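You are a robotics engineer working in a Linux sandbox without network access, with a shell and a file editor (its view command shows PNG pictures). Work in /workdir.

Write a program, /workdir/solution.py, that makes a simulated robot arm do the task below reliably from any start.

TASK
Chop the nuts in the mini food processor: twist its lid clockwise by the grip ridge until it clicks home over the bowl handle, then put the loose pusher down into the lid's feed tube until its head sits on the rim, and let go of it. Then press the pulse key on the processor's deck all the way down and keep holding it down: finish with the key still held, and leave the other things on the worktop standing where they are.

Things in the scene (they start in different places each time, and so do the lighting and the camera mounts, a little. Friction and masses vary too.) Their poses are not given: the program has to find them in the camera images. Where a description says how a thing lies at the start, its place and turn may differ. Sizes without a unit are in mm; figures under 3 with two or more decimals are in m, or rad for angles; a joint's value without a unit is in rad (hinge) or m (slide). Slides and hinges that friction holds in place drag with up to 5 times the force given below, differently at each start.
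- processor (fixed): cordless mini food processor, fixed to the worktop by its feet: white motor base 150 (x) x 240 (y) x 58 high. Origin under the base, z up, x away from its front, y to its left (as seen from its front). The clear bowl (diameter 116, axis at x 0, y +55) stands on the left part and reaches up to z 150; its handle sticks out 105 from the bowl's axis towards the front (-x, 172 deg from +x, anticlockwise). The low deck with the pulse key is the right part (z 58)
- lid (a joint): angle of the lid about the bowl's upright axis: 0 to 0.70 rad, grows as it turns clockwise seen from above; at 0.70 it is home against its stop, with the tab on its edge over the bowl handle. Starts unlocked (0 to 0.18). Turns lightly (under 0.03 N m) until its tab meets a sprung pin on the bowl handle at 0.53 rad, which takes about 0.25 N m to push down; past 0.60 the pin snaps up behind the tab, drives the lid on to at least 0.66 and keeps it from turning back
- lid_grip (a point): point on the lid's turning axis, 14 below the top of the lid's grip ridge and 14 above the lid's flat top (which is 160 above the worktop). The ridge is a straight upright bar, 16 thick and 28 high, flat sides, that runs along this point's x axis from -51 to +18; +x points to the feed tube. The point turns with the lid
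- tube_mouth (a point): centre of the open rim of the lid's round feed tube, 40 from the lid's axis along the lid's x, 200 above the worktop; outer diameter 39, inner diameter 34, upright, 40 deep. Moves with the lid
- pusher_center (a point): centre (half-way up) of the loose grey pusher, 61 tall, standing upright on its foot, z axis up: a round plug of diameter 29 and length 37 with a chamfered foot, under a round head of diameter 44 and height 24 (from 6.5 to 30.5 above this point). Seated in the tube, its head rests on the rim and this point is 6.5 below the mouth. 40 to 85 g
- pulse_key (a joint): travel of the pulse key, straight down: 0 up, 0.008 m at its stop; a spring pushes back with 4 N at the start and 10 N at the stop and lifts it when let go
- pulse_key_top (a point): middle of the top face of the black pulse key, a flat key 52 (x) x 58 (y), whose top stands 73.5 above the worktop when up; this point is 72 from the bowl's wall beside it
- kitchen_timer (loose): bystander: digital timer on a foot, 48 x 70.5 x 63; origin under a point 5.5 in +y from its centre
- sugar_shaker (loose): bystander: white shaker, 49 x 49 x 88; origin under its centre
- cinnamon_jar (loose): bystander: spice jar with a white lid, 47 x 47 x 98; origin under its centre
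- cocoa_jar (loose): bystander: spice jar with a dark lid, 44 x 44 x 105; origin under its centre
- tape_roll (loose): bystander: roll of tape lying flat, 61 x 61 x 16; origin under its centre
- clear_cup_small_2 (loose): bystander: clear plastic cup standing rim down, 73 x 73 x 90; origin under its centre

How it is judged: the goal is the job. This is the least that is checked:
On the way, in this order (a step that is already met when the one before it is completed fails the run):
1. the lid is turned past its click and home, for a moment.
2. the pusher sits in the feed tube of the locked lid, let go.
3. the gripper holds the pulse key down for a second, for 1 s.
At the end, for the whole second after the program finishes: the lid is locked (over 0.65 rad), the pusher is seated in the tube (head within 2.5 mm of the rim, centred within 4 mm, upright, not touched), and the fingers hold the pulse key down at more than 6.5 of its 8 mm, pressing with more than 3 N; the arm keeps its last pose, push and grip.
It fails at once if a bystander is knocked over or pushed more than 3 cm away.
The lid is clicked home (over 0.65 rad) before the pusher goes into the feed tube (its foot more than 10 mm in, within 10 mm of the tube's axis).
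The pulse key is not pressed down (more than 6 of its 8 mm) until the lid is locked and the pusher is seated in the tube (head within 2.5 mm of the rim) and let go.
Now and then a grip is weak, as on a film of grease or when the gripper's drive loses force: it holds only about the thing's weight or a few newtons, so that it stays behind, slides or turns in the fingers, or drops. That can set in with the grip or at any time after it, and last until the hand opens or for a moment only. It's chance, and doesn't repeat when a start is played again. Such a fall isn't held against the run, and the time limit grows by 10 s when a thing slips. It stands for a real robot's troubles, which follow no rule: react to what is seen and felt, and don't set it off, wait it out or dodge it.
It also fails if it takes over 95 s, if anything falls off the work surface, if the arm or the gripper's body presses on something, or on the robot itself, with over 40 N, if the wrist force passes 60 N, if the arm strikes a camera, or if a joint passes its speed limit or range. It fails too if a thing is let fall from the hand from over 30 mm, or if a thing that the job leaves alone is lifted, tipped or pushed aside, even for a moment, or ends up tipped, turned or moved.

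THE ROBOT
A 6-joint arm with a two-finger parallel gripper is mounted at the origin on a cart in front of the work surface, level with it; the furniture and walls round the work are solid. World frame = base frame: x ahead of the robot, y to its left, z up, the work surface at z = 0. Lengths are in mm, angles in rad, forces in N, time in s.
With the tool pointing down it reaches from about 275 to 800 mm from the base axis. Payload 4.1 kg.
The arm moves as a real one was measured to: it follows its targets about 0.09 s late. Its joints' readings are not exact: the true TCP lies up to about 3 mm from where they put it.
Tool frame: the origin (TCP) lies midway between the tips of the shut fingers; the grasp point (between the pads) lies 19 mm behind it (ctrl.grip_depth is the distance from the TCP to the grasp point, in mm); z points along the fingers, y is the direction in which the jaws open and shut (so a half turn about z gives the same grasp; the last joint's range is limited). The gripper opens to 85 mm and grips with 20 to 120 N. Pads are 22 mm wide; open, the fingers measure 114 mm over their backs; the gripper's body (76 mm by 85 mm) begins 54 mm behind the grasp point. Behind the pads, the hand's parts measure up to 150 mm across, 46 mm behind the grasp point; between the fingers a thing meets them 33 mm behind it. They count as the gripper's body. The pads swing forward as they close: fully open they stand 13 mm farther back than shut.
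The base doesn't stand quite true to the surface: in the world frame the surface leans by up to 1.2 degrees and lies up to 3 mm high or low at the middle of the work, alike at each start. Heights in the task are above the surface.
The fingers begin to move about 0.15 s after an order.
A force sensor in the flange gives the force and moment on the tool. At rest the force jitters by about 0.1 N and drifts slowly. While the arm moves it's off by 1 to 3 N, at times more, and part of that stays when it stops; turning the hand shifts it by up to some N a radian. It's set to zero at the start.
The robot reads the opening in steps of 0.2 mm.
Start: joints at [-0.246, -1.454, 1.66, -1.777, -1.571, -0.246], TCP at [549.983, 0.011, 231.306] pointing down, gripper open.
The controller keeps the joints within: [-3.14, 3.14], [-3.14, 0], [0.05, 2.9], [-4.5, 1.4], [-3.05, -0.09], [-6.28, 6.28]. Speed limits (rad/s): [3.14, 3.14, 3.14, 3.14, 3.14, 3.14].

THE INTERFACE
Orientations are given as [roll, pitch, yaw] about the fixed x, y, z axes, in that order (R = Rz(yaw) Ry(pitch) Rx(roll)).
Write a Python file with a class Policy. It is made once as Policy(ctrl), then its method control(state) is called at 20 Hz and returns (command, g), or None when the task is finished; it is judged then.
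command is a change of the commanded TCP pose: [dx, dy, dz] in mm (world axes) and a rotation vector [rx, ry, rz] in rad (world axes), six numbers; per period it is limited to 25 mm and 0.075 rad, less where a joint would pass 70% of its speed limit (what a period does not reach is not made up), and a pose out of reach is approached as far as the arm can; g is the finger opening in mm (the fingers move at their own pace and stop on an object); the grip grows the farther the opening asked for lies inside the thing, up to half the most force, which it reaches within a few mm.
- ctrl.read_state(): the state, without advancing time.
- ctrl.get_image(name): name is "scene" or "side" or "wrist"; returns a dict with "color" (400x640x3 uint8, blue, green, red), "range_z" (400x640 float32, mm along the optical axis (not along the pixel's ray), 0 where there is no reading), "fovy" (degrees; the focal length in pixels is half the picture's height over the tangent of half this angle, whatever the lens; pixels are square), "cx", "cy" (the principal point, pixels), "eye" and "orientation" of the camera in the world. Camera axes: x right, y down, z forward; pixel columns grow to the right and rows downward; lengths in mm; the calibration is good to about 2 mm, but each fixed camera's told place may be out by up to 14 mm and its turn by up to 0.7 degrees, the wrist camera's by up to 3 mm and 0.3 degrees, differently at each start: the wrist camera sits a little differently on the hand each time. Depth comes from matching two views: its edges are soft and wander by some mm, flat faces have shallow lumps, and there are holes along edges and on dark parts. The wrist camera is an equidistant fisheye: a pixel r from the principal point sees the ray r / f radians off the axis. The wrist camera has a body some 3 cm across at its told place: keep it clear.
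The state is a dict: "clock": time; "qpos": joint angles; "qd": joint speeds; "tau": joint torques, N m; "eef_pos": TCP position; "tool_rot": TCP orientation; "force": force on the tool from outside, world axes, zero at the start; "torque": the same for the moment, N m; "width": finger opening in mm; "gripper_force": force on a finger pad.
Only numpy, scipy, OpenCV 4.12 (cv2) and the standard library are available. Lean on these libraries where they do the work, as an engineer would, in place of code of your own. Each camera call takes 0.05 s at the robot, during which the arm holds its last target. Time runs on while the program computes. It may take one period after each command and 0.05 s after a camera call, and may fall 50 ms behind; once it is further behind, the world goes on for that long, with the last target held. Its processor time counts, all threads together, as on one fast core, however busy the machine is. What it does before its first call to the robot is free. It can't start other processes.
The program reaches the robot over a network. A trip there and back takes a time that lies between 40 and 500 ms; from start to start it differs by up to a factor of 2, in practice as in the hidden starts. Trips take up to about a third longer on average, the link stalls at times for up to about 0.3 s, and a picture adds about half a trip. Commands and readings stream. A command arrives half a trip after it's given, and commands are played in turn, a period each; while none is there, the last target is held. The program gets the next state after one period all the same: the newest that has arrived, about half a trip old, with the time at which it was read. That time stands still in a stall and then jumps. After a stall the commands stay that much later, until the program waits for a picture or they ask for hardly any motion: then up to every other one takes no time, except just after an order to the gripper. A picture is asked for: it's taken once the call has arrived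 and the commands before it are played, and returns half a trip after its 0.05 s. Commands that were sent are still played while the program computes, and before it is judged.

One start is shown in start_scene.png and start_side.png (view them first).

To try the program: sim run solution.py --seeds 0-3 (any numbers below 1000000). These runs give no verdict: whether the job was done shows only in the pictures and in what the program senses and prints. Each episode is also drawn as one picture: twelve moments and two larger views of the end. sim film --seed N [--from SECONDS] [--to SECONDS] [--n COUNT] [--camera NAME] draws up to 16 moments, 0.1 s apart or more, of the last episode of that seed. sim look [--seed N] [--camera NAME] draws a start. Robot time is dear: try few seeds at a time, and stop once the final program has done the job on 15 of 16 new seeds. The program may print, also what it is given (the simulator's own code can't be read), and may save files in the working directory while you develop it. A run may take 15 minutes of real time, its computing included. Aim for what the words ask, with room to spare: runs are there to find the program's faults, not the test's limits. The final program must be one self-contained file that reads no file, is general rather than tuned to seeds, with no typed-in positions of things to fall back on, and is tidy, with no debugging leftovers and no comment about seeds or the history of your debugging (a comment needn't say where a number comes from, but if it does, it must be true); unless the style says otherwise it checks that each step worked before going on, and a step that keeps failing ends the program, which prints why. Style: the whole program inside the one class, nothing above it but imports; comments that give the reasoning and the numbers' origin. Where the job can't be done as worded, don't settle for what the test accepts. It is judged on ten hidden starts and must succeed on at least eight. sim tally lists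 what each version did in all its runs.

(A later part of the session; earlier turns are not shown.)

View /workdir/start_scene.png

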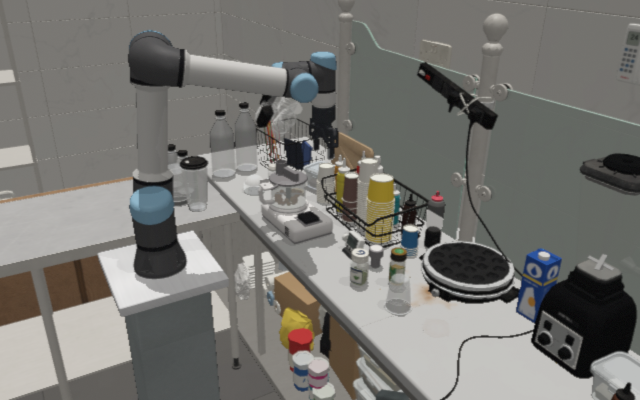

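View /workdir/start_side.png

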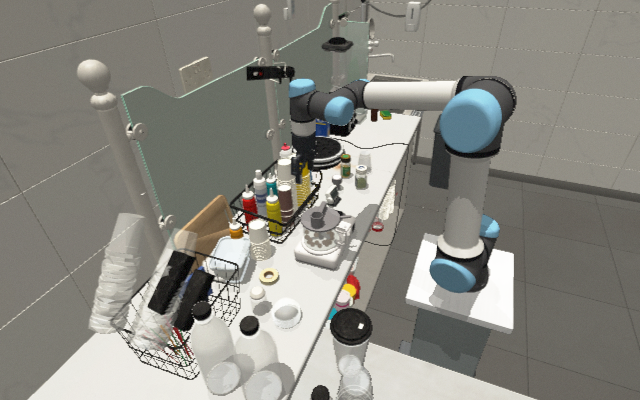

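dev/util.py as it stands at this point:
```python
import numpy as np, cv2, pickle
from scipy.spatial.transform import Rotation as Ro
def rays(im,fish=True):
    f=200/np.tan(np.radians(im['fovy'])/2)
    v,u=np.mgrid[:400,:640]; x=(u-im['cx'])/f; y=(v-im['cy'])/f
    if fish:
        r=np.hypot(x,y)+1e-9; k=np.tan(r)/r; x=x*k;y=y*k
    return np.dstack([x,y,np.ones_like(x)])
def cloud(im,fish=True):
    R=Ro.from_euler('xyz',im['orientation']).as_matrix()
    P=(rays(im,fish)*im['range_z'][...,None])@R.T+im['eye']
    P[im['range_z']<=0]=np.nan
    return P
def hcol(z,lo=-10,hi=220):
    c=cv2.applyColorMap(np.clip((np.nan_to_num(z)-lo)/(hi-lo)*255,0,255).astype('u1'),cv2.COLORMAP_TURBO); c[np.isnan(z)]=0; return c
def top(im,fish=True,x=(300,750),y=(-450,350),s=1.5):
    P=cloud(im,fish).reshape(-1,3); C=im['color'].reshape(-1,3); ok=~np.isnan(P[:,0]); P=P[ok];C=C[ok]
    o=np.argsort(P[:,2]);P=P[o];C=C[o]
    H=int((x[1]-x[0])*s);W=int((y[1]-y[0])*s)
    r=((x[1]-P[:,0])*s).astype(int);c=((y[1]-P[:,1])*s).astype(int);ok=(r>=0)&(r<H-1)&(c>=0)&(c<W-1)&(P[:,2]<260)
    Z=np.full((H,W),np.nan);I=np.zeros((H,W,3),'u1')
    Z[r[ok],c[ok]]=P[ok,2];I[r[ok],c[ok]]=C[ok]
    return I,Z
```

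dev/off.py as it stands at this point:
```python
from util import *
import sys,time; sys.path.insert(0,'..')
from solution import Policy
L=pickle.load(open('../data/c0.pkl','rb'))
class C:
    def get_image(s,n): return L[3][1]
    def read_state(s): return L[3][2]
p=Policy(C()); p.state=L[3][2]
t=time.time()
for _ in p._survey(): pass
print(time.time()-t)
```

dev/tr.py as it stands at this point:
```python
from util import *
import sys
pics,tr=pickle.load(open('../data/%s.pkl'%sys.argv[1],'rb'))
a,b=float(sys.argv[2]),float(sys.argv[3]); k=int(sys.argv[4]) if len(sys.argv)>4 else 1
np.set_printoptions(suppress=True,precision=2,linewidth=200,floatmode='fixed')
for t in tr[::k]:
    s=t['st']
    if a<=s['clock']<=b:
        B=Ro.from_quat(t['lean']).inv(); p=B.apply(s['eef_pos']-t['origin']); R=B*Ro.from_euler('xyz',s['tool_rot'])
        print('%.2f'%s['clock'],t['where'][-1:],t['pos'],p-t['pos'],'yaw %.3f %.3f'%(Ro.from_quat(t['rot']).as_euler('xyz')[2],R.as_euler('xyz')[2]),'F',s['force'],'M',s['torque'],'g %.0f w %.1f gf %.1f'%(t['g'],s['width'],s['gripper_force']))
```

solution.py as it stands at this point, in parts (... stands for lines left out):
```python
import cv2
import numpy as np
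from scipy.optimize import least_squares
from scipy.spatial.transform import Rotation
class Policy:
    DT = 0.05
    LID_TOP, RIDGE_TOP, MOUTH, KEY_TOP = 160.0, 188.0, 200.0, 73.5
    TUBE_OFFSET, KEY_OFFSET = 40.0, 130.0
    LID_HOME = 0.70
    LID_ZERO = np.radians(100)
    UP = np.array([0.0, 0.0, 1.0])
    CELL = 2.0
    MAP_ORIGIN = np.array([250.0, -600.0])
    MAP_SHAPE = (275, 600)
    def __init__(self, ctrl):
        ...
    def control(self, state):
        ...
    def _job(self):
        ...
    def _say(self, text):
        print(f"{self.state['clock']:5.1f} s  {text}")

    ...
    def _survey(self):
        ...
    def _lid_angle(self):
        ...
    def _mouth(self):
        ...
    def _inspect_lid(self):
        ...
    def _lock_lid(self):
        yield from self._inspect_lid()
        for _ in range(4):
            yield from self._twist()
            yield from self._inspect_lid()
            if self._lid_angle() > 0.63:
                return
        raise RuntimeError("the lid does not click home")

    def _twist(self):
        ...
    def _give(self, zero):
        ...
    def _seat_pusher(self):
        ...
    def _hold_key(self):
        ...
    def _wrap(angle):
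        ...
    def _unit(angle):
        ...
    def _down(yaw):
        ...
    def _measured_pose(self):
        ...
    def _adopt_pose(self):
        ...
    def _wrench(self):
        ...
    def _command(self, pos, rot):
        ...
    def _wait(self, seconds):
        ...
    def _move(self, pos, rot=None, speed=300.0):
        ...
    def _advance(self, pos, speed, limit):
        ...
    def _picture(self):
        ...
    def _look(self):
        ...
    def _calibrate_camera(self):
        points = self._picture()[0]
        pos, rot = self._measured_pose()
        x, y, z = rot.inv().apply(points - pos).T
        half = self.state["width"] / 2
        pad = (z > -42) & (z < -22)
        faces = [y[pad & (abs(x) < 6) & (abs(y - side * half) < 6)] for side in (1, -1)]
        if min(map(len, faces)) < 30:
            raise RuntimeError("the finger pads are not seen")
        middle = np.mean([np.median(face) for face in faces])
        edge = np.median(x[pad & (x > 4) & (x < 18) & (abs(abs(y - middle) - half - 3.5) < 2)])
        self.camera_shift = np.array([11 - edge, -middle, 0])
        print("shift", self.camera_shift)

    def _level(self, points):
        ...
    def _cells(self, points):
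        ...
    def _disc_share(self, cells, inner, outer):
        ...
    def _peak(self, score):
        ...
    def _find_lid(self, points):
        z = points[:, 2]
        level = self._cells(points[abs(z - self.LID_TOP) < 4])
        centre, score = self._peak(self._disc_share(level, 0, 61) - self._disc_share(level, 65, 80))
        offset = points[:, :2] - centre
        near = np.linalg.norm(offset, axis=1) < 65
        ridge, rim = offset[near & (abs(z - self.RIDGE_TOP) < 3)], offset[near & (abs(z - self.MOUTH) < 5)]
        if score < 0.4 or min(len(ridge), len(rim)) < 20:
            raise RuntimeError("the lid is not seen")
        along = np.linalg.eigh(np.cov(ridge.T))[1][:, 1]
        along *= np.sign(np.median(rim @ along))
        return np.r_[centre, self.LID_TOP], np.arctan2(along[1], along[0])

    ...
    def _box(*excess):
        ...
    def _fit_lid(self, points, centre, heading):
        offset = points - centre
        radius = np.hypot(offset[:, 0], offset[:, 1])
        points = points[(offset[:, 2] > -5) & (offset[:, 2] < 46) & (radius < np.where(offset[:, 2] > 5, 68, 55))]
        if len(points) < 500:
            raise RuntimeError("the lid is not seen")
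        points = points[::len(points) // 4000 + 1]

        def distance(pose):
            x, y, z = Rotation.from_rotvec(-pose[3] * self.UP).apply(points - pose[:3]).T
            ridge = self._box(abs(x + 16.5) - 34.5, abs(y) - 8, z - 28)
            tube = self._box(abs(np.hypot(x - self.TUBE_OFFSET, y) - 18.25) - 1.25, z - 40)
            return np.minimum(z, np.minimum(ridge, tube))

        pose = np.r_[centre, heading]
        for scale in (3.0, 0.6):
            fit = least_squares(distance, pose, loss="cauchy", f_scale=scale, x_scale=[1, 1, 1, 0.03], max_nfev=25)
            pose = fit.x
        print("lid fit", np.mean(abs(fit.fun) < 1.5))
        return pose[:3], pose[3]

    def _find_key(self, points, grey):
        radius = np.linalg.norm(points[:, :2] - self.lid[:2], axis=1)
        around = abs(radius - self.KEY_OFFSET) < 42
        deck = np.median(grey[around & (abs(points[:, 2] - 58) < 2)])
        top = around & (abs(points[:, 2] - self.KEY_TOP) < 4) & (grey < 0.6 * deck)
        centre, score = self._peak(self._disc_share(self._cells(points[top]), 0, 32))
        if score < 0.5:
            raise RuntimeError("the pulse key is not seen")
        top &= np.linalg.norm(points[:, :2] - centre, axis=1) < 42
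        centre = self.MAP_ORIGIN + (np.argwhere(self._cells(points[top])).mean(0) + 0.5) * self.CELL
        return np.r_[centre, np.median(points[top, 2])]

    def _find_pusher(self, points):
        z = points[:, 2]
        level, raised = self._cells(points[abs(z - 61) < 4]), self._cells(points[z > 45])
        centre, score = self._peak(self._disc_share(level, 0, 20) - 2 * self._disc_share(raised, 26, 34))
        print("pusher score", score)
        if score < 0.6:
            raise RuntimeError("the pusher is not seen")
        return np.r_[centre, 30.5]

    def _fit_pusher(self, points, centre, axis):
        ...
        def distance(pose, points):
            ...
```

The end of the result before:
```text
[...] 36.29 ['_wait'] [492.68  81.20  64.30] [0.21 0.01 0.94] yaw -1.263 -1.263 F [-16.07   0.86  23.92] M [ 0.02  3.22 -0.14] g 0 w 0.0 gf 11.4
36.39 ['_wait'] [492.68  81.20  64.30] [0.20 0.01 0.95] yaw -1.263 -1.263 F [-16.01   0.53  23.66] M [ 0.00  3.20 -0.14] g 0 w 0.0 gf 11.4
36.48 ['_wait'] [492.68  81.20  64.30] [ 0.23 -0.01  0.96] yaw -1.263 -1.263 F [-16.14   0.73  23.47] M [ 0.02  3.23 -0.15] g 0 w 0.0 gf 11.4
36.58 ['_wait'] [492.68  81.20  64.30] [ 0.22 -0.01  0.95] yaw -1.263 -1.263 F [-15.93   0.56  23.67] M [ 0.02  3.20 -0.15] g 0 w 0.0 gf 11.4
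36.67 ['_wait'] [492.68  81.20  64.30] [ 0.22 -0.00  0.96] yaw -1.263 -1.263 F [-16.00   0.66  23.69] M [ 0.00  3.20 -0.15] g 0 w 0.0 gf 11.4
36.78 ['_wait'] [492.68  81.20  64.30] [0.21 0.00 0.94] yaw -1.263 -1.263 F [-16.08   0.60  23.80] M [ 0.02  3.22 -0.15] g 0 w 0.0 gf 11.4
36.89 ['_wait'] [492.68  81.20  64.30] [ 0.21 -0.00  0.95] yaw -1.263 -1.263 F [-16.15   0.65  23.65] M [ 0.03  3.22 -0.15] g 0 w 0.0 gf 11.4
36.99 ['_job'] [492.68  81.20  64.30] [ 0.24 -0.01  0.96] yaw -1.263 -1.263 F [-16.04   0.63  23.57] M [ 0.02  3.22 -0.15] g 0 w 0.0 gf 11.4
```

```bash
cd /workdir; cp solution.py dev/v1.py; cat > solution.py <<'E'
import cv2
import numpy as np
from scipy.optimize import least_squares
from scipy.spatial import cKDTree
from scipy.spatial.transform import Rotation


class Policy:
    """Locks the food processor's lid, seats the pusher and holds the pulse key down.

    The job is one generator that yields a command each period, so the steps read in order.
    A step that keeps failing raises RuntimeError, which ends the program with the reason.

    Everything is located with the wrist camera: it moves with the hand, so the error of the
    joint readings all but cancels. Poses are kept in the surface frame (z = height above the
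    worktop, which leans in the base frame). Units are mm, rad, N, N m and s.
    """

    DT = 0.05
    UP = np.array([0.0, 0.0, 1.0])

    # From the task's description.
    LID_TOP, RIDGE_TOP, MOUTH, DECK, KEY_TOP = 160.0, 188.0, 200.0, 58.0, 73.5
    TUBE_OFFSET = 40.0      # lid axis to feed tube
    KEY_OFFSET = 130.0      # lid axis to key: the bowl's radius 58, plus 72
    KEY_TRAVEL = 8.0
    LID_HOME = 0.70
    HALF_PUSHER = 30.5
    HEAD = 18.5             # pusher's centre to the middle of its head
    SEAT_DEPTH = 6.5        # seated pusher's centre below the mouth
    OPEN = 85.0

    # Measured in wrist pictures: at lid angle 0 the ridge points 100 deg from the processor's x.
    LID_ZERO = np.radians(100)
    # Measured pressing the key against its stop: N of force per mm commanded beyond contact.
    STIFFNESS = 15.0

    # Top-view grid of 2 mm cells over the part of the worktop that the arm reaches.
    CELL = 2.0
    GRID_ORIGIN = np.array([250.0, -600.0])
    GRID_SHAPE = (275, 600)

    def __init__(self, ctrl):
        self.ctrl = ctrl
        self.state = None
        self.pos = self.rot = None                  # commanded TCP pose
        self.opening = self.OPEN
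        self.lean, self.origin = Rotation.identity(), np.zeros(3)   # surface frame in the world
        self.camera_shift = np.zeros(3)             # true minus told camera place, tool frame
        self.rays = self.focal = None
        self.lookout = None                         # TCP place that overlooks the worktop
        self.scene = self.scene_tree = None         # points of what stands still (no pusher)
        self.spare_place = None                     # middle of the largest bare patch of worktop
        self.lid = self.heading = None              # middle of the lid's top, direction of its x
        self.key = None
        self.pusher, self.axis = None, self.UP      # pusher's centre, direction from foot to head
        self.held = None                            # the same two in the tool frame, when gripped
        self.script = self._job()

    def control(self, state):
        self.state = state
        try:
            return next(self.script, None)
        except RuntimeError as reason:
            self._say(f"stopped: {reason}")
            return None

    def _say(self, text):
        print(f"{self.state['clock']:5.1f} s  {text}")

    def _job(self):
        yield from self._survey()
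        yield from self._lock_lid()
        yield from self._seat_pusher()
        yield from self._hold_key()

    def _survey(self):
        """Calibrate the camera and find the worktop, lid, key and pusher."""
        self.pos, self.rot = self._measured_pose()
        # At the start the fingers hide the near part of the worktop: step back and up.
        yield from self._move(self.pos + [-130, 0, 70])
        yield from self._settle()
        self._calibrate_camera()
        self._level(self._look()[0])
        self.pos, self.rot = self._measured_pose()
        self.lookout = self.pos
        points, grey = self._look()
        self.lid, self.heading = self._fit_lid(points, *self._find_lid(points))
        self.key = self._find_key(points, grey)
        self.pusher = self._find_standing_pusher(points)
        self.spare_place = self._find_spare_place(points)
        self._remember(points)

    # ------------------------------------------------------------------ lid

    def _lock_lid(self):
        yield from self._inspect_lid()
        for _ in range(4):
            yield from self._twist()
            points = yield from self._inspect_lid()
            # A lid past the click rests at 0.66 or more, any other at 0.60 or less.
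            if self._lid_angle() > 0.63:
                # Replace the ridge and tube as first seen by the turned ones.
                turned = (self._range(self.scene, self.lid) < 70) & (self.scene[:, 2] > self.LID_TOP + 4)
                self.scene = self.scene[~turned]
                self._remember(points)
                self._say(f"lid locked at {self._lid_angle():.2f} rad")
                return
            self._say(f"the lid only reached {self._lid_angle():.2f} rad")
        raise RuntimeError("the lid does not click home")

    def _inspect_lid(self):
        """Measure the lid from above the tube, where the open fingers frame it."""
        self.opening = self.OPEN
        yield from self._travel(self._mouth() + 40 * self.UP, self._across_ridge())
        yield from self._settle()
        points = self._look()[0]
        self.lid, self.heading = self._fit_lid(points, self.lid, self.heading)
        return points

    def _twist(self):
        """Grip the ridge, turn it until the stop is felt, let go and rise."""
        start = self._lid_angle()
        # 10 mm behind the axis the fingers are well clear of the tube; the tips stay 7 above the lid.
        grip = self.lid - 10 * self._unit(self.heading) + 7 * self.UP
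        self.opening = 40.0
        yield from self._move(grip + 45 * self.UP, self._across_ridge())
        if (yield from self._feel(grip, speed=50, limit=10)):
            yield from self._move(grip + 55 * self.UP)
            return
        # The fixed lid can't centre itself: close to just short of the 16 mm ridge, then squeeze
        # and let the arm give way sideways.
        self.opening = 20.0
        yield from self._wait(0.5)
        force0, moment0 = self._wrench()
        self.opening = 8.0
        for _ in range(14):
            yield self._command(self.pos + self._give_way(force0), self.rot)

        turned = 0.0
        while start + turned < self.LID_HOME + 0.08:    # 0.08 covers the picture's error and the lag
            force, moment = self._wrench()
            torque = (moment - moment0 + np.cross(self.pos - self.lid, force - force0) / 1000)[2]
            # Pin (0.25) and drag (up to 5 x 0.03) stay under 0.6 N m, so more is the stop.
            # Jaws prised well past the ridge's thickness mean that the lid stays behind.
            if torque > 0.6 or self.state["width"] > 21:
                break
            step = (0.35 if start + turned < 0.62 else 0.1) * self.DT   # creep up to the stop
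            turn = Rotation.from_rotvec(-step * self.UP)
            turned += step
            yield self._command(self.lid + turn.apply(self.pos - self.lid) + self._give_way(force0),
                                turn * self.rot)
        self.heading -= min(turned, self.LID_HOME - start)
        self.opening = 55.0
        yield from self._wait(0.7)
        yield from self._move(self.pos + 55 * self.UP)

    def _give_way(self, force0):
        """Sideways step that eases a side load, ignoring 2 N of sensor error.

        The gain removes about a tenth of the load a period: stable with the 0.25 s that was
        measured from command to reading, and with twice that.
        """
        force = (self._wrench()[0] - force0) * [1, 1, 0]
        return np.clip(0.1 / self.STIFFNESS * (force - np.clip(force, -2, 2)), -0.2, 0.2)

    def _lid_angle(self):
        to_bowl = self.lid - self.key       # the processor's y axis
        processor_yaw = np.arctan2(to_bowl[1], to_bowl[0]) - np.pi / 2
        return (processor_yaw + self.LID_ZERO - self.heading + np.pi) % (2 * np.pi) - np.pi

    def _mouth(self):
        return self.lid + self.TUBE_OFFSET * self._unit(self.heading) + (self.MOUTH - self.LID_TOP) * self.UP

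    def _seat(self):
        return self._mouth() - self.SEAT_DEPTH * self.UP

    def _across_ridge(self):
        """Hand down, jaws across the ridge, the camera looking along it towards the tube."""
        return self._down(self.heading - np.pi)

    # ------------------------------------------------------------------ pusher

    def _seat_pusher(self):
        """Look at the pusher and do what its pose calls for, until it is seen in its seat."""
        for _ in range(7):
            yield from self._inspect_pusher()
            miss = self.pusher - self._seat()
            # The tube leaves 2.5 mm of play; the rest of each bound is for the picture's error.
            if np.linalg.norm(miss[:2]) < 4 and abs(miss[2]) < 2 and self.axis[2] > np.cos(0.1):
                self._say("pusher seated")
                return
            if self.axis[2] > 0.75:
                if (yield from self._pick_upright()):
                    yield from self._insert()
            elif self.axis[2] > -0.75:
                self._say("the pusher lies on its side: standing it up")
                yield from self._stand_up()
            else:
                raise RuntimeError("the pusher stands on its head")
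        raise RuntimeError("the pusher does not get into its seat")

    def _inspect_pusher(self):
        """Measure the free pusher from close above; search for it if it isn't where expected."""
        self.opening = self.OPEN
        for _ in range(4):
            if self.pusher is None:
                yield from self._search()
            rot = self._roomiest(self.pusher + 95 * self.UP, self._turns_of(self._across_ridge(), np.pi))
            yield from self._travel(self.pusher + 95 * self.UP, rot)
            yield from self._settle()
            points = self._look()[0]
            found = self._fit_pusher(self._new(points), self.pusher, self.axis)
            if found is None:
                self.pusher = None
                continue
            self.pusher, self.axis = found[:2]
            if self.axis[2] < 0.75:     # on its side it may still be rolling
                yield from self._wait(0.3)
                again = self._fit_pusher(self._new(self._look()[0]), self.pusher, self.axis)
                if again is None or np.linalg.norm(again[0] - self.pusher) > 1.5:
                    continue
            self._remember(points)
            return
        raise RuntimeError("the pusher is not seen at rest")

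    def _search(self):
        """Find the fallen pusher among the points that are new since the scene was recorded."""
        # Tall things hide what is behind them, so look from both sides of the bowl too.
        for y in (self.lookout[1], self.lid[1] + 100, self.lid[1] - 80, self.lookout[1] - 250):
            yield from self._travel([self.lookout[0], y, self.lookout[2]], self._down(0.0))
            yield from self._settle()
            found = self._find_fallen_pusher(self._new(self._look()[0]))
            if found is not None:
                self.pusher, self.axis = found[:2]
                return
        raise RuntimeError("the pusher is lost from sight")

    def _pick_upright(self):
        """Grip the head along the pusher's axis. The TCP at its centre puts pad on all of the head."""
        aligned = self._swing(self.UP, self.axis) * self._across_ridge()
        rot = self._roomiest(self.pusher, self._turns_of(aligned, np.pi), opening=62.0)
        return (yield from self._pick(self.pusher, rot))

    def _pick(self, pos, rot):
        """Come in along the fingers, grip the head and lift it; False if it didn't come along."""
        self.opening = 62.0     # 9 mm to spare on each side of the 44 mm head
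        back = -55 * rot.apply(self.UP)
        yield from self._move(pos + back, rot)
        if (yield from self._feel(pos, speed=60, limit=10)):
            yield from self._move(pos + back)
            return False
        yield from self._settle()
        return (yield from self._grip_and_lift())

    def _grip_and_lift(self):
        self.opening = 30.0     # far enough inside the head for the full grip
        yield from self._wait(0.6)
        rest = self.pusher
        self._note_held()
        centre, axis = self.held
        yield from self._move(self.pos + 12 * self.UP)
        seen = yield from self._inspect_held()
        # Closing centres it along the jaws (tool y); any other shift or turn is a slip.
        if (seen and np.linalg.norm((self.held[0] - centre)[::2]) < 4
                and self.held[1] @ axis > np.cos(0.25) and self.state["gripper_force"] > 15):
            return True
        self._say("the pusher is not held firmly: gripping it anew")
        if seen:
            yield from self._feel(self.pos - max(self.pusher[2] - rest[2], 0) * self.UP, speed=10, limit=4)
        yield from self._let_go()
        self.pusher = rest
        return False

    def _note_held(self):
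        self.held = self.rot.inv().apply([self.pusher - self.pos, self.axis])

    def _inspect_held(self):
        """Measure the pusher between the fingers; False if it is gone."""
        yield from self._settle()
        centre, axis = self.rot.apply(self.held)
        points = self._new(self._look()[0])
        # It may have slid some way down, so try from lower starts too.
        for drop in (0, 10, 20):
            found = self._fit_pusher(points, self.pos + centre - drop * self.UP, axis)
            if found is not None:
                break
        if found is None or self.state["width"] < 36:
            return False
        self.pusher, self.axis = found[:2]
        self._note_held()
        return True

    def _hand_for(self, centre, axis, rot):
        """Hand pose nearest to the orientation rot that gives the held pusher this pose."""
        rot = self._swing(rot.apply(self.held[1]), axis) * rot
        return centre - rot.apply(self.held[0]), rot

    def _let_go(self):
        self.opening = 66.0
        yield from self._wait(0.6)
        self.held = None
        yield from self._move(self.pos - 55 * self.rot.apply(self.UP))

    def _dropped(self):
        self._say("the pusher slipped out of the hand")
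        self.held = None
        self.opening = self.OPEN

    def _insert(self):
        """Carry the pusher to the tube, lower it until its head meets the rim, and let go."""
        plug = 37.0
        # The foot hovers 25 mm over the mouth: about as far as it can slide and still be held.
        hover = (plug + 25) * self.UP
        yield from self._travel(*self._hand_for(self._seat() + hover, self.UP, self._across_ridge()))
        for _ in range(3):
            # Pusher and tube are measured by the same camera from the same place, so its errors cancel.
            if not (yield from self._inspect_held()):
                self._dropped()
                break
            points = self._look()[0]
            self.lid, self.heading = self._fit_lid(points[self._pusher_distance(points) > 6], self.lid, self.heading)
            seated, rot = self._hand_for(self._seat(), self.UP, self.rot)
            yield from self._move(seated + (plug + 4) * self.UP, rot)
            yield from self._settle()
            touched = yield from self._feel(seated + 3 * self.UP, speed=10, limit=4)
            if not touched:
                yield from self._feel(seated - 4 * self.UP, speed=4, limit=3)
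            # Contact with the foot well down the tube is the head on the rim, even if it slid in the grip.
            if self.pos[2] - seated[2] < plug - 10:
                yield from self._let_go()
                break
            self._say("the pusher caught on the rim")
            yield from self._move(seated + hover)
        else:
            raise RuntimeError("the pusher does not enter the tube")
        self.pusher, self.axis = self._seat(), self.UP

    def _stand_up(self):
        """Stand a pusher that lies on its side back on its foot.

        A hand that leans half-way between the pusher's axis and the vertical stands it up by a
        half turn of the wrist. There is only sure to be room to lean towards the robot, so the
        pusher is first laid on the bare patch with its head that way.
        """
        # From above, jaws across the head, tips 12 mm below its middle and so 10 above the ground.
        head = self.pusher + self.HEAD * self.axis
        yaw = np.arctan2(self.axis[1], self.axis[0])
        grip = head - 12 * self.UP
        options = sorted((self._down(yaw), self._down(yaw + np.pi)), key=lambda r: (r * self.rot.inv()).magnitude())
        if not (yield from self._pick(grip, self._roomiest(grip, options, opening=62.0))):
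            return

        # Lying on foot and head it slopes by 0.2 rad (radii 14.5 and 22, 37 apart), its centre 20.5 up.
        inward = np.arctan2(-self.spare_place[1], -self.spare_place[0])
        lying = self._unit(inward) * np.cos(0.2) + self.UP * np.sin(0.2)
        rot = Rotation.from_rotvec((inward - yaw) * self.UP) * self.rot
        if not (yield from self._set_down(self.spare_place + 20.5 * self.UP, lying, rot)):
            return
        self.opening = 66.0
        yield from self._wait(0.6)
        self.held = None
        head = self.pusher + self.HEAD * self.axis
        leaning = self._swing(-self.rot.apply(self.UP), self.axis + self.UP) * self.rot
        yield from self._move(head + 9 * leaning.apply(self.UP), leaning)
        yield from self._settle()
        found = self._fit_pusher(self._new(self._look()[0]), self.pusher, self.axis)
        if found is None or np.linalg.norm(found[0] - self.pusher) > 8:     # it rolled
            yield from self._let_go()
            return
        self.pusher, self.axis = found[:2]
        yield from self._move(self.pusher + self.HEAD * self.axis + 9 * leaning.apply(self.UP))
        if not (yield from self._grip_and_lift()):
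            return

        # 45 mm more keeps the knuckles and the pusher's foot off the worktop during the half turn.
        yield from self._move(self.pos + 45 * self.UP)
        yield from self._move(self.pos, self.rot * Rotation.from_rotvec(np.pi * self.UP))
        if (yield from self._set_down(self.spare_place + self.HALF_PUSHER * self.UP, self.UP, self.rot)):
            yield from self._let_go()

    def _set_down(self, centre, axis, rot):
        """Bring the held pusher to this pose until it touches the worktop; False if it was lost."""
        yield from self._travel(*self._hand_for(centre + 25 * self.UP, axis, rot))
        if not (yield from self._inspect_held()):
            self._dropped()
            self.pusher = None
            return False
        pos, rot = self._hand_for(centre, axis, self.rot)
        yield from self._move(pos + 4 * self.UP, rot)
        yield from self._settle()
        yield from self._feel(pos - 4 * self.UP, speed=6, limit=3)
        self.pusher, self.axis = self.pos + self.rot.apply(self.held[0]), axis
        return True

    # ------------------------------------------------------------------ key

    def _hold_key(self):
        """Press the key to its stop with the shut fingers and stay there."""
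        # With the camera away from the bowl, the hand's narrow side faces it.
        away = self.key - self.lid
        rot = self._roomiest(self.key - self.KEY_TRAVEL * self.UP,
                             self._turns_of(self._down(np.arctan2(away[1], away[0])), 0.6), opening=0.0)
        self.opening = self.OPEN
        yield from self._travel([*self.key[:2], self.pos[2]], rot)
        for _ in range(3):
            yield from self._settle()
            self.key = self._find_key(*self._look())
            above = self.pos
            self.opening = 0.0
            yield from self._move([*self.key[:2], above[2]])
            yield from self._move(self.key + 8 * self.UP, speed=200)
            yield from self._settle()
            if (yield from self._press()):
                self._say("pulse key held down")
                return
            self._say("the key did not go all the way down")
            yield from self._move(above)
            self.opening = self.OPEN
            yield from self._wait(0.8)
        raise RuntimeError("the pulse key does not stay down")

    def _press(self):
        """True once the key has been on its stop for 1.5 s (1 s is asked for)."""
        zero = self._wrench()[0][2]
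        # The spring gives 10 N at the stop and the sensor may be 3 N off: 16 N is surely on the stop.
        aim, least = 16.0, 13.0
        yield from self._feel(self.key - 4 * self.UP, speed=10, limit=least)
        steady = 0
        for _ in range(round(8 / self.DT)):
            push = self._wrench()[0][2] - zero
            depth = self.key[2] - self.pos[2]
            if depth > self.KEY_TRAVEL + 6:
                return False
            steady = steady + 1 if least < push < 2 * aim else 0
            if steady * self.DT >= 1.5:
                return depth > self.KEY_TRAVEL - 3      # 3 mm for the camera's error in height
            # Creep at 2.5 mm/s against the soft spring, then trim the force as _give_way does.
            step = 0.125 if push < 11 else 0.1 / self.STIFFNESS * (aim - push)
            yield self._command(self.pos - step * self.UP, self.rot)
        return False

    # ------------------------------------------------------------------ motion

    def _measured_pose(self):
        back = self.lean.inv()
        return (back.apply(self.state["eef_pos"] - self.origin),
                back * Rotation.from_euler("xyz", self.state["tool_rot"]))

    def _wrench(self):
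        return self.lean.inv().apply([self.state["force"], self.state["torque"]])

    def _command(self, pos, rot):
        change = self.lean.apply([pos - self.pos, (rot * self.rot.inv()).as_rotvec()])
        self.pos, self.rot = np.array(pos, float), rot
        return change.ravel(), self.opening

    def _wait(self, seconds):
        for _ in range(round(seconds / self.DT)):
            yield self._command(self.pos, self.rot)

    def _settle(self):
        """Wait until the readings show the arm at rest on its target, however late they come."""
        for _ in range(round(1.5 / self.DT)):
            yield self._command(self.pos, self.rot)
            pos, rot = self._measured_pose()
            if (np.linalg.norm(pos - self.pos) < 1 and (rot * self.rot.inv()).magnitude() < 0.005
                    and np.abs(self.state["qd"]).max() < 0.02):
                return
        # The controller drops what it can't reach: carry on from where the arm really is.
        self.pos, self.rot = pos, rot

    def _move(self, pos, rot=None, speed=300.0):
        yield from self._follow(np.array([self.pos, pos], float), self.rot if rot is None else rot, speed)

    def _follow(self, corners, rot, speed):
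        """Run along a polyline and turn to rot meanwhile, starting and stopping smoothly."""
        rot0 = self.rot
        turn = (rot * rot0.inv()).as_rotvec()
        if abs(self.state["qpos"][5] + turn @ rot0.apply(self.UP)) > 5.5 and np.linalg.norm(turn) > 1:
            turn *= 1 - 2 * np.pi / np.linalg.norm(turn)    # the last joint ends at 6.28: go the other way
        along = np.r_[0, np.cumsum(np.linalg.norm(np.diff(corners, axis=0), axis=1))]
        # Half-cosine profile. 1.2 rad/s and 300 mm/s together keep the joints under the 2.2 rad/s
        # at which the controller cuts commands short; 1 m/s^2 adds only a tenth to a load's weight.
        seconds = max(np.pi / 2 * along[-1] / speed, np.pi / 2 * np.linalg.norm(turn) / 1.2,
                      np.pi * np.sqrt(along[-1] / 2 / 1000), self.DT)
        count = int(np.ceil(seconds / self.DT))
        shares = (1 - np.cos(np.pi * np.arange(1, count + 1) / count)) / 2
        path = np.column_stack([np.interp(shares * along[-1], along, c) for c in corners.T])
        if len(corners) > 2:    # round the corners by averaging over five periods
            path = np.vstack([[self.pos] * 4, path, [path[-1]] * 4])
            path = np.lib.stride_tricks.sliding_window_view(path, 5, axis=0).mean(-1)
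            shares = np.r_[shares, [1.0] * 4]
        for pos, share in zip(path, shares):
            yield self._command(pos, Rotation.from_rotvec(share * turn) * rot0)

    def _travel(self, pos, rot):
        """Go to a pose along a string pulled taut over everything on the way."""
        pos = np.asarray(pos, float)
        if self._range(pos, self.pos) < 25:
            yield from self._move(pos, rot)
            return
        shares = np.linspace(0, 1, 30)
        line = self.pos + shares[:, None] * (pos - self.pos)
        # The lowest part is the fingertips, or the pusher's foot if it slides 25 mm further out.
        hang = 0.0 if self.held is None else self.HALF_PUSHER + 25
        things = self.scene[::4]
        for point in line:
            reach = self._range(things, point)
            # Open fingers reach 57 from the TCP; knuckles and camera 100, from about 55 higher up.
            # Both get 20 mm of air, and sideways a little more than their reach.
            point[2] = max(point[2], things[reach < 65, 2].max(initial=-99) + hang + 20,
                           things[reach < 115, 2].max(initial=-99) - 35)
        corners = [0]
        while corners[-1] < len(line) - 1:      # upper hull: always take the steepest way on
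            k = corners[-1]
            slopes = (line[k + 1:, 2] - line[k, 2]) / (shares[k + 1:] - shares[k])
            corners.append(k + 1 + int(slopes.argmax()))
        yield from self._follow(np.vstack([self.pos, line[corners], pos]), rot, 300.0)

    def _feel(self, pos, speed, limit):
        """Go straight to pos; stop and return True if a force over the limit opposes the move.

        Readings come late, so the command may lead the last one by only 0.3 s of travel (plus
        1 mm for the arm's sag): this bounds the overshoot into a contact even if the link stalls.
        """
        start, zero = self.pos, self._wrench()[0]
        length = np.linalg.norm(pos - start)
        if length < 0.1:
            return False
        direction, done = (pos - start) / length, 0.0
        for _ in range(round((3 * length / speed + 2) / self.DT)):
            reached = (self._measured_pose()[0] - start) @ direction
            if (zero - self._wrench()[0]) @ direction > limit:
                yield self._command(start + min(done, reached) * direction, self.rot)
                return True
            if done >= length:
                return False
            done = max(done, min(done + speed * self.DT, reached + 0.3 * speed + 1, length))
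            yield self._command(start + done * direction, self.rot)
        return True

    def _turns_of(self, rot, span):
        """rot turned about the fingers' axis by up to span either way, the smallest turns first."""
        angles = sorted(np.linspace(-span, span, 2 * round(span / 0.26) + 1), key=abs)
        return [rot * Rotation.from_rotvec(angle * self.UP) for angle in angles]

    def _roomiest(self, pos, options, opening=OPEN):
        """First orientation that leaves the hand 20 mm of room at pos, or else the one with most."""
        near = self.scene[(self._range(self.scene, pos) < 150) & (self.scene[:, 2] > pos[2] - 5)] - pos
        if opening == 0.0:      # shut fingers are meant to touch what is right below them
            near = near[near[:, 2] > 20]
        near = near[::len(near) // 8000 + 1]
        rooms = []
        for rot in options:
            # The hand's sizes are the task's, the camera's place is the told one. Each part is
            # drawn out backwards without end, which covers the way in.
            x, y, z = rot.inv().apply(near).reshape(-1, 3).T
            parts = [self._box(abs(x) - 13, abs(abs(y) - opening / 2 - 7) - 7.5, z),    # fingers
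                     self._box(abs(x) - 20, abs(y) - 75, z + 57),                       # knuckles
                     self._box(np.hypot(x, y) - 45, z + 73),                            # body
                     self._box(np.hypot(x - 83, y + 20) - 22, z + 120)]                 # camera
            rooms.append(np.min(parts, initial=20.0))
            if rooms[-1] >= 20:
                break
        if max(rooms) < 1:
            raise RuntimeError("there is no room for the hand")
        return options[int(np.argmax(rooms))]

    # ------------------------------------------------------------------ camera

    def _picture(self):
        """A wrist picture as points in the surface frame, with each one's grey value."""
        image = self.ctrl.get_image("wrist")
        self.state = self.ctrl.read_state()
        depth = image["range_z"]
        if self.rays is None:
            self.focal = depth.shape[0] / 2 / np.tan(np.radians(image["fovy"]) / 2)
            row, col = np.indices(depth.shape)
            x, y = (col - image["cx"]) / self.focal, (row - image["cy"]) / self.focal
            off_axis = np.maximum(np.hypot(x, y), 1e-9)     # equidistant fisheye
            stretch = np.tan(off_axis) / off_axis
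            self.rays = np.dstack([x * stretch, y * stretch, np.ones_like(x)])
        # Soft edges smear points through the air behind an outline. Drop pixels whose neighbours
        # differ in range by over 9 pixel widths, which keeps faces up to about 75 deg oblique.
        distance = (depth * np.linalg.norm(self.rays, axis=2)).astype(np.float32)
        around = np.ones((3, 3), np.uint8)
        spread = cv2.dilate(distance, around) - cv2.erode(np.where(depth > 0, distance, np.inf), around)
        valid = (depth > 0) & (depth < 800) & (spread < 9 * distance / self.focal)
        camera = self.lean.inv() * Rotation.from_euler("xyz", image["orientation"])
        eye = self.lean.inv().apply(image["eye"] - self.origin) + self.rot.apply(self.camera_shift)
        points = (self.rays[valid] * depth[valid, None]) @ camera.as_matrix().T + eye
        return points, cv2.cvtColor(image["color"], cv2.COLOR_BGR2GRAY)[valid]

    def _look(self):
        """The same without the robot's own hand."""
        points, grey = self._picture()
        x, y, z = ((points - self.pos) @ self.rot.as_matrix()).T
        beyond_pad = abs(y) - self.state["width"] / 2
        hand = (abs(x) < 45) & (abs(y) < 85) & (z < -42)
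        hand |= (abs(x) < 16) & (beyond_pad > -2.5) & (beyond_pad < 22) & (z < 3)
        return points[~hand], grey[~hand]

    def _calibrate_camera(self):
        """Find the camera's mounting error, up to 3 mm, from where it sees the open pads.

        Their inner faces lie evenly about tool y = 0 and their near sides at x = 11 (half of 22).
        """
        points = self._picture()[0]
        pos, rot = self._measured_pose()
        x, y, z = rot.inv().apply(points - pos).T
        half = self.state["width"] / 2
        pad = (z > -42) & (z < -22)     # the middle of the open pads' length
        faces = [y[pad & (abs(x) < 6) & (abs(y - side * half) < 6)] for side in (1, -1)]
        if min(map(len, faces)) < 30:
            raise RuntimeError("the finger pads are not seen")
        middle = np.mean([np.median(face) for face in faces])
        near_side = np.median(x[pad & (x > 4) & (x < 18) & (abs(abs(y - middle) - half - 3.5) < 2)])
        self.camera_shift = np.array([11 - near_side, -middle, 0])

    def _level(self, points):
        """Fit the worktop's plane, which is within 20 mm of z = 0, in ever narrower bands."""
        near = points[(abs(points[:, 2]) < 20) & (points[:, 0] > 300) & (abs(points[:, 1]) < 450)][::5]
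        for band in (10, 5, 3, 2, 2):
            design = np.c_[near[:, :2], np.ones(len(near))]
            plane = np.linalg.lstsq(design, near[:, 2], rcond=None)[0]
            near = near[abs(design @ plane - near[:, 2]) < band]
        self.lean = self._swing(self.UP, [-plane[0], -plane[1], 1])
        self.origin = plane[2] * self.UP

    def _remember(self, points):
        """Add what stands on the worktop, except the pusher, to the recorded scene."""
        points = self._new(points)
        points = points[(points[:, 0] > self.GRID_ORIGIN[0]) & (self._pusher_distance(points) > 12)]
        self.scene = points if self.scene is None else np.vstack([self.scene, points])
        self.scene_tree = cKDTree(self.scene, balanced_tree=False)

    def _new(self, points):
        """Points off the worktop and off the recorded scene by more than two views disagree."""
        points = points[points[:, 2] > 6]
        if self.scene is None:
            return points
        return points[np.isinf(self.scene_tree.query(points, distance_upper_bound=3.5)[0])]

    # ------------------------------------------------------------------ finding things

    def _cells(self, points):
        """Top view of the points, with the gaps between neighbouring ones closed."""
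        index = np.floor((points[:, :2] - self.GRID_ORIGIN) / self.CELL).astype(int)
        index = index[((index >= 0) & (index < self.GRID_SHAPE)).all(1)]
        cells = np.zeros(self.GRID_SHAPE, np.uint8)
        cells[index[:, 0], index[:, 1]] = 1
        return cv2.morphologyEx(cells, cv2.MORPH_CLOSE, np.ones((3, 3), np.uint8))

    def _place_of(self, index):
        return self.GRID_ORIGIN + (np.asarray(index) + 0.5) * self.CELL

    def _ring_share(self, cells, inner, outer):
        """For each cell, the filled share of the ring with these radii around it."""
        reach = int(outer / self.CELL)
        radius = np.hypot(*np.mgrid[-reach:reach + 1, -reach:reach + 1]) * self.CELL
        ring = ((radius >= inner) & (radius <= outer)).astype(np.float32)
        return cv2.filter2D(cells.astype(np.float32), -1, ring / ring.sum(), borderType=cv2.BORDER_CONSTANT)

    def _peak(self, score):
        return self._place_of(np.unravel_index(score.argmax(), score.shape)), score.max()

    def _find_lid(self, points):
        """Roughly: a disc at the lid's height (radius 61 in the pictures), the ridge giving its turn."""
        z = points[:, 2]
        level = self._cells(points[abs(z - self.LID_TOP) < 4])
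        centre, score = self._peak(self._ring_share(level, 0, 61) - self._ring_share(level, 65, 80))
        offset, near = points[:, :2] - centre, self._range(points, centre) < 65
        ridge, rim = offset[near & (abs(z - self.RIDGE_TOP) < 3)], offset[near & (abs(z - self.MOUTH) < 7)]
        if score < 0.35 or min(len(ridge), len(rim)) < 10:
            raise RuntimeError("the lid is not seen")
        along = np.linalg.eigh(np.cov(ridge.T))[1][:, 1]
        along *= np.sign(np.median(rim @ along))
        return np.r_[centre, self.LID_TOP], np.arctan2(along[1], along[0])

    def _fit_lid(self, points, centre, heading):
        """Exactly: fit the task's shapes of flat top, ridge and tube, leaving out the knurled edge."""
        height = points[:, 2] - centre[2]
        points = points[(height > -5) & (height < 46) & (self._range(points, centre) < np.where(height > 5, 68, 55))]
        if len(points) < 500:
            raise RuntimeError("the lid is not seen")
        points = points[::len(points) // 4000 + 1]

        def distance(pose):
            x, y, z = Rotation.from_rotvec(-pose[3] * self.UP).apply(points - pose[:3]).T
            ridge = self._box(abs(x + 16.5) - 34.5, abs(y) - 8, z - 28)
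            tube = self._box(abs(np.hypot(x - self.TUBE_OFFSET, y) - 18.25) - 1.25, z - 40)
            return np.minimum(z, np.minimum(ridge, tube))

        # A lid that stayed behind is not turned as expected: start from the best turn within its range.
        starts = [np.r_[centre, heading + turn] for turn in np.arange(-0.8, 0.85, 0.1)]
        pose = min(starts, key=lambda start: np.minimum(abs(distance(start)), 5).mean())
        for scale in (3.0, 0.6):    # first wide to pull in, then about the depth's noise
            fit = least_squares(distance, pose, loss="cauchy", f_scale=scale, x_scale=[1, 1, 1, 0.03], max_nfev=25)
            pose = fit.x
        if np.mean(abs(fit.fun) < 1.5) < 0.7:
            raise RuntimeError("the lid does not look as described")
        return pose[:3], pose[3]

    def _find_key(self, points, grey):
        """The middle of the patch at the key's height and distance that is darker than the deck."""
        around = abs(self._range(points, self.lid) - self.KEY_OFFSET) < 42      # half its diagonal is 39
        deck = np.median(grey[around & (abs(points[:, 2] - self.DECK) < 2)])
        top = around & (abs(points[:, 2] - self.KEY_TOP) < 4) & (grey < 0.6 * deck)
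        centre, score = self._peak(self._ring_share(self._cells(points[top]), 0, 32))
        if score < 0.4:
            raise RuntimeError("the pulse key is not seen")
        top &= self._range(points, centre) < 42
        return np.r_[self._place_of(np.argwhere(self._cells(points[top])).mean(0)), np.median(points[top, 2])]

    def _find_standing_pusher(self, points):
        """A disc of the head's size and height with nothing as high right around it."""
        z = points[:, 2]
        level, raised = self._cells(points[abs(z - 2 * self.HALF_PUSHER) < 4]), self._cells(points[z > 45])
        centre, score = self._peak(self._ring_share(level, 0, 20) - 2 * self._ring_share(raised, 26, 34))
        if score < 0.5:
            raise RuntimeError("the pusher is not seen")
        return np.r_[centre, self.HALF_PUSHER]

    def _find_spare_place(self, points):
        """The place on the worktop farthest from every thing and from its edges."""
        bare = self._cells(points[abs(points[:, 2]) < 5])
        bare = cv2.morphologyEx(bare, cv2.MORPH_CLOSE, np.ones((5, 5), np.uint8))   # holes in the depth
        bare[self._cells(points[points[:, 2] > 10]) > 0] = 0
        return np.r_[self._peak(cv2.distanceTransform(np.pad(bare[1:-1, 1:-1], 1), cv2.DIST_L2, 5))[0], 0.0]

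    def _find_fallen_pusher(self, points):
        """Try the pusher's shape, in every attitude, on the largest clumps of the points."""
        density = self._ring_share(self._cells(points), 0, 24)
        places = self._place_of(np.moveaxis(np.indices(self.GRID_SHAPE), 0, -1))
        axes = [self.UP, -self.UP] + [self._unit(a) for a in np.arange(8) * np.pi / 4]
        for _ in range(4):
            place, share = self._peak(density)
            if share < 0.3:
                break
            density[self._range(places, place) < 45] = 0
            top = np.percentile(points[self._range(points, place) < 24, 2], 95)
            fits = [self._fit_pusher(points, np.r_[place, top - (self.HALF_PUSHER if axis[2] else 22)], axis, 500)
                    for axis in axes]
            fits = [fit for fit in fits if fit is not None]
            if fits:
                return max(fits, key=lambda fit: fit[2])
        return None

    def _pusher_distance(self, points, centre=None, axis=None):
        """Signed distance from the pusher's surface: the task's head and plug."""
        if centre is None:
            centre, axis = self.pusher, self.axis
        offset = points - centre
        z = offset @ axis
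        r = np.linalg.norm(offset - z[:, None] * axis, axis=1)
        return np.minimum(self._box(r - 22, abs(z - self.HEAD) - 12), self._box(r - 14.5, abs(z) - self.HALF_PUSHER))

    def _fit_pusher(self, points, centre, axis, samples=2000):
        """Centre, axis and count of matching points, from a start nearby; None if it isn't there."""
        frame = self._swing(self.UP, axis)
        points = points[np.linalg.norm(points - centre, axis=1) < 60]

        def axis_of(pose):
            return (frame * Rotation.from_rotvec([*pose[3:], 0])).apply(self.UP)

        def distance(pose, some):
            return self._pusher_distance(some, pose[:3], axis_of(pose))

        pose = np.r_[centre, 0, 0]
        for reach, scale in ((14, 3.0), (5, 0.5)):  # first wide to pull in, then about the depth's noise
            near = points[distance(pose, points) < reach]
            if len(near) < 150:
                return None
            pose = least_squares(distance, pose, args=(near[::len(near) // samples + 1],), loss="cauchy",
                                 f_scale=scale, x_scale=[1, 1, 1, 0.03, 0.03], max_nfev=25).x
        # Most points around it must lie on it, and cover a good part of it (the head's top is 1520 mm^2).
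        misfit = distance(pose, points)
        matching = points[abs(misfit) < 1.5]
        area = 9 * len(np.unique(np.floor(matching / 3), axis=0))
        if len(matching) < 0.8 * np.sum(misfit < 8) or area < 1000:
            return None
        return pose[:3], axis_of(pose), len(matching)

    # ------------------------------------------------------------------ geometry

    @staticmethod
    def _unit(angle):
        return np.array([np.cos(angle), np.sin(angle), 0.0])

    @staticmethod
    def _down(yaw):
        return Rotation.from_euler("xyz", [np.pi, 0, yaw])

    @staticmethod
    def _swing(source, target):
        """The smallest rotation that takes one direction to another."""
        return Rotation.align_vectors([target], [source])[0]

    @staticmethod
    def _range(points, place):
        """Distance seen from above."""
        return np.hypot(points[..., 0] - place[0], points[..., 1] - place[1])

    @staticmethod
    def _box(*excess):
        """Signed distance from a box, given by how far each coordinate exceeds its bound."""
        excess = np.array(excess)
        return np.linalg.norm(np.maximum(excess, 0), axis=0) + np.minimum(excess.max(0), 0)
E
cat >> dev/wrap.txt <<'E'
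    def _fit_pusher(s, points, centre, axis, samples=2000):
        r = _Base._fit_pusher(s, points, centre, axis, samples)
        if samples == 2000:
            w = s._where()[-1]
            if r is None: s._say('   fit %s None' % w)
            else:
                d = s._pusher_distance(points, r[0], r[1])
                s._say('   fit %s %s %s n=%d q=%.2f tool %s' % (w, r[0].round(1), r[1].round(3), r[2], r[2] / np.sum(d < 8), s.rot.inv().apply(r[0] - s.pos).round(1)))
        return r
    def _fit_lid(s, *a):
        r = _Base._fit_lid(s, *a)
        if s.key is not None:
            s.lid, s.heading = r; s._say('   lid %s %.3f mouth %s' % (r[0].round(1), s._lid_angle(), s._mouth().round(1)))
        return r
    def _survey(s):
        yield from _Base._survey(s)
        s._say('   shift %s lid %s %.3f key %s pusher %s spare %s' % (s.camera_shift.round(1), s.lid.round(0), s._lid_angle(), s.key.round(0), s.pusher.round(0), s.spare_place))
    def _press(s):
        z = s._wrench()[0]; r = yield from _Base._press(s)
        s._say('   key depth %.1f F %s' % (s.key[2] - s.pos[2], (s._wrench()[0] - z).round(1)))
        return r
E
cat > dev/off.py <<'E'
from util import *
import sys,time; sys.path.insert(0,'..')
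from solution import Policy
def load(tag):
    return pickle.load(open('../data/%s.pkl'%tag,'rb'))
class C:
    def get_image(s,n): return s.pic['im']
    def read_state(s): return s.pic['st']
def setpic(p,pic,frame=True):
    p.ctrl.pic=pic; p.state=pic['st']; p.pos=pic['pos']; p.rot=Ro.from_quat(pic['rot'])
    if frame: p.lean=Ro.from_quat(pic['lean']); p.origin=pic['origin']; p.camera_shift=pic['shift']
def boot(pics):
    p=Policy(C()); setpic(p,pics[0]); p._calibrate_camera(); print(p.camera_shift); setpic(p,pics[2])
    points,grey=p._look()
    p.lid,p.heading=p._fit_lid(points,*p._find_lid(points)); p.key=p._find_key(points,grey); p.pusher=p._find_standing_pusher(points); p.spare_place=p._find_spare_place(points); p._remember(points)
    print(p.lid,p._lid_angle(),p.key,p.pusher,p.spare_place,len(p.scene))
    return p
if __name__=='__main__':
    pics,tr=load('80a73'); p=boot(pics)
    for k in (3,4):
        setpic(p,pics[k]); P=p._look()[0]; p.lid,p.heading=p._fit_lid(P,p.lid,p.heading); print(p.lid,p._lid_angle(),p._mouth())
    p.scene=p.scene[~((p._range(p.scene,p.lid)<70)&(p.scene[:,2]>164))]; p._remember(P)
    for k,c in ((5,p.pusher),(6,None),(7,None),(8,p._seat()),(4,p._seat())):
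        setpic(p,pics[k]); t=time.time(); P=p._new(p._look()[0]); r=p._fit_pusher(P,p.pos if c is None else c,p.UP); print(r,time.time()-t)
    setpic(p,pics[1],False);setpic(p,pics[2]); t=time.time(); print(p._find_fallen_pusher(p._new(p._look()[0])),time.time()-t)
    for k in (3,4,5,9): setpic(p,pics[k]); t=time.time(); print(k,p._find_fallen_pusher(p._new(p._look()[0])),time.time()-t)
    print(p._find_key(*p._look()))
E
cd dev; python3 off.py
```

```text
Traceback (most recent call last):
  File "/workdir/dev/off.py", line 19, in <module>
    pics,tr=load('80a73'); p=boot(pics)
                             ~~~~^^^^^^
  File "/workdir/dev/off.py", line 13, in boot
    p=Policy(C()); setpic(p,pics[0]); p._calibrate_camera(); print(p.camera_shift); setpic(p,pics[2])
                                      ~~~~~~~~~~~~~~~~~~~^^
  File "/workdir/dev/../solution.py", line 616, in _calibrate_camera
    raise RuntimeError("the finger pads are not seen")
RuntimeError: the finger pads are not seen
```

```bash
cd /workdir; python3 - <<'E'
s=open('solution.py').read()
s=s.replace('''    def _picture(self):
        """A wrist picture as points in the surface frame, with each one's grey value."""''','''    def _picture(self):
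        """A wrist picture as points in the surface frame, their grey values, and which are sound."""''')
s=s.replace('''        # Soft edges smear points through the air behind an outline. Drop pixels whose neighbours
        # differ in range by over 9 pixel widths, which keeps faces up to about 75 deg oblique.''','''        # Soft edges smear points through the air behind an outline. A pixel is sound if the ranges
        # around it differ by under 9 pixel widths, as on faces up to about 75 deg oblique.''')
s=s.replace('''        valid = (depth > 0) & (depth < 800) & (spread < 9 * distance / self.focal)
''','''        sound = spread < 9 * distance / self.focal
        valid = (depth > 0) & (depth < 800)
''')
s=s.replace('''cv2.COLOR_BGR2GRAY)[valid]
''','''cv2.COLOR_BGR2GRAY)[valid], sound[valid]
''')
s=s.replace('''        """The same without the robot's own hand."""
        points, grey = self._picture()''','''        """The sound points and their grey values, without the robot's own hand."""
        points, grey, sound = self._picture()''')
s=s.replace("return points[~hand], grey[~hand]","return points[sound & ~hand], grey[sound & ~hand]")
open('solution.py','w').write(s)
E
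wc solution.py; cd dev; python3 off.py
```

```text
  810  5012 41513 solution.py
[2.17226828 0.43278251 0.        ]
[450.71688552 205.17452265 160.0587016 ] 0.031264987956912904 [491.6519945   81.70701513  73.54286925] [ 451.  -295.    30.5] [469. -97.   0.] 43813
[451.73872171 204.84290504 159.46911291] 0.05974150619760721 [435.12771298 241.23073802 199.46911291]
[453.35929694 204.73530747 159.42903713] 0.6555267190284821 [460.49084728 244.09443588 199.42903713]
(array([ 448.13073873, -298.77266717,   31.62588673]), array([-3.69336859e-03,  5.11930112e-05,  9.99993178e-01]), 2627) 0.13283467292785645
(array([ 448.2612584 , -299.35842415,   46.08235707]), array([-0.00181769,  0.00263668,  0.99999487]), 6985) 0.10696864128112793
(array([460.52759974, 243.87801366, 249.49429969]), array([ 0.00152465, -0.00136254,  0.99999791]), 6959) 0.1658470630645752
(array([460.05334086, 244.59703685, 193.27070668]), array([-0.00198452, -0.00614244,  0.99997917]), 3503) 0.16152286529541016
None 0.11162114143371582
(array([ 450.12611087, -298.44382702,   30.42330826]), array([0.01053755, 0.00763826, 0.9999153 ]), 647) 0.7093586921691895
3 None 3.092000722885132
4 None 0.14569497108459473
5 (array([ 448.18042269, -298.77886247,   31.64597637]), array([-0.00712429,  0.00132495,  0.99997374]), 2627) 2.8548591136932373
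9 (array([640.68573437, -20.19465896, 132.79760417]), array([ 0.01590739, -0.0491556 ,  0.99866445]), 2194) 0.8280951976776123
[492.63911846  80.93112948  73.26804848]
```

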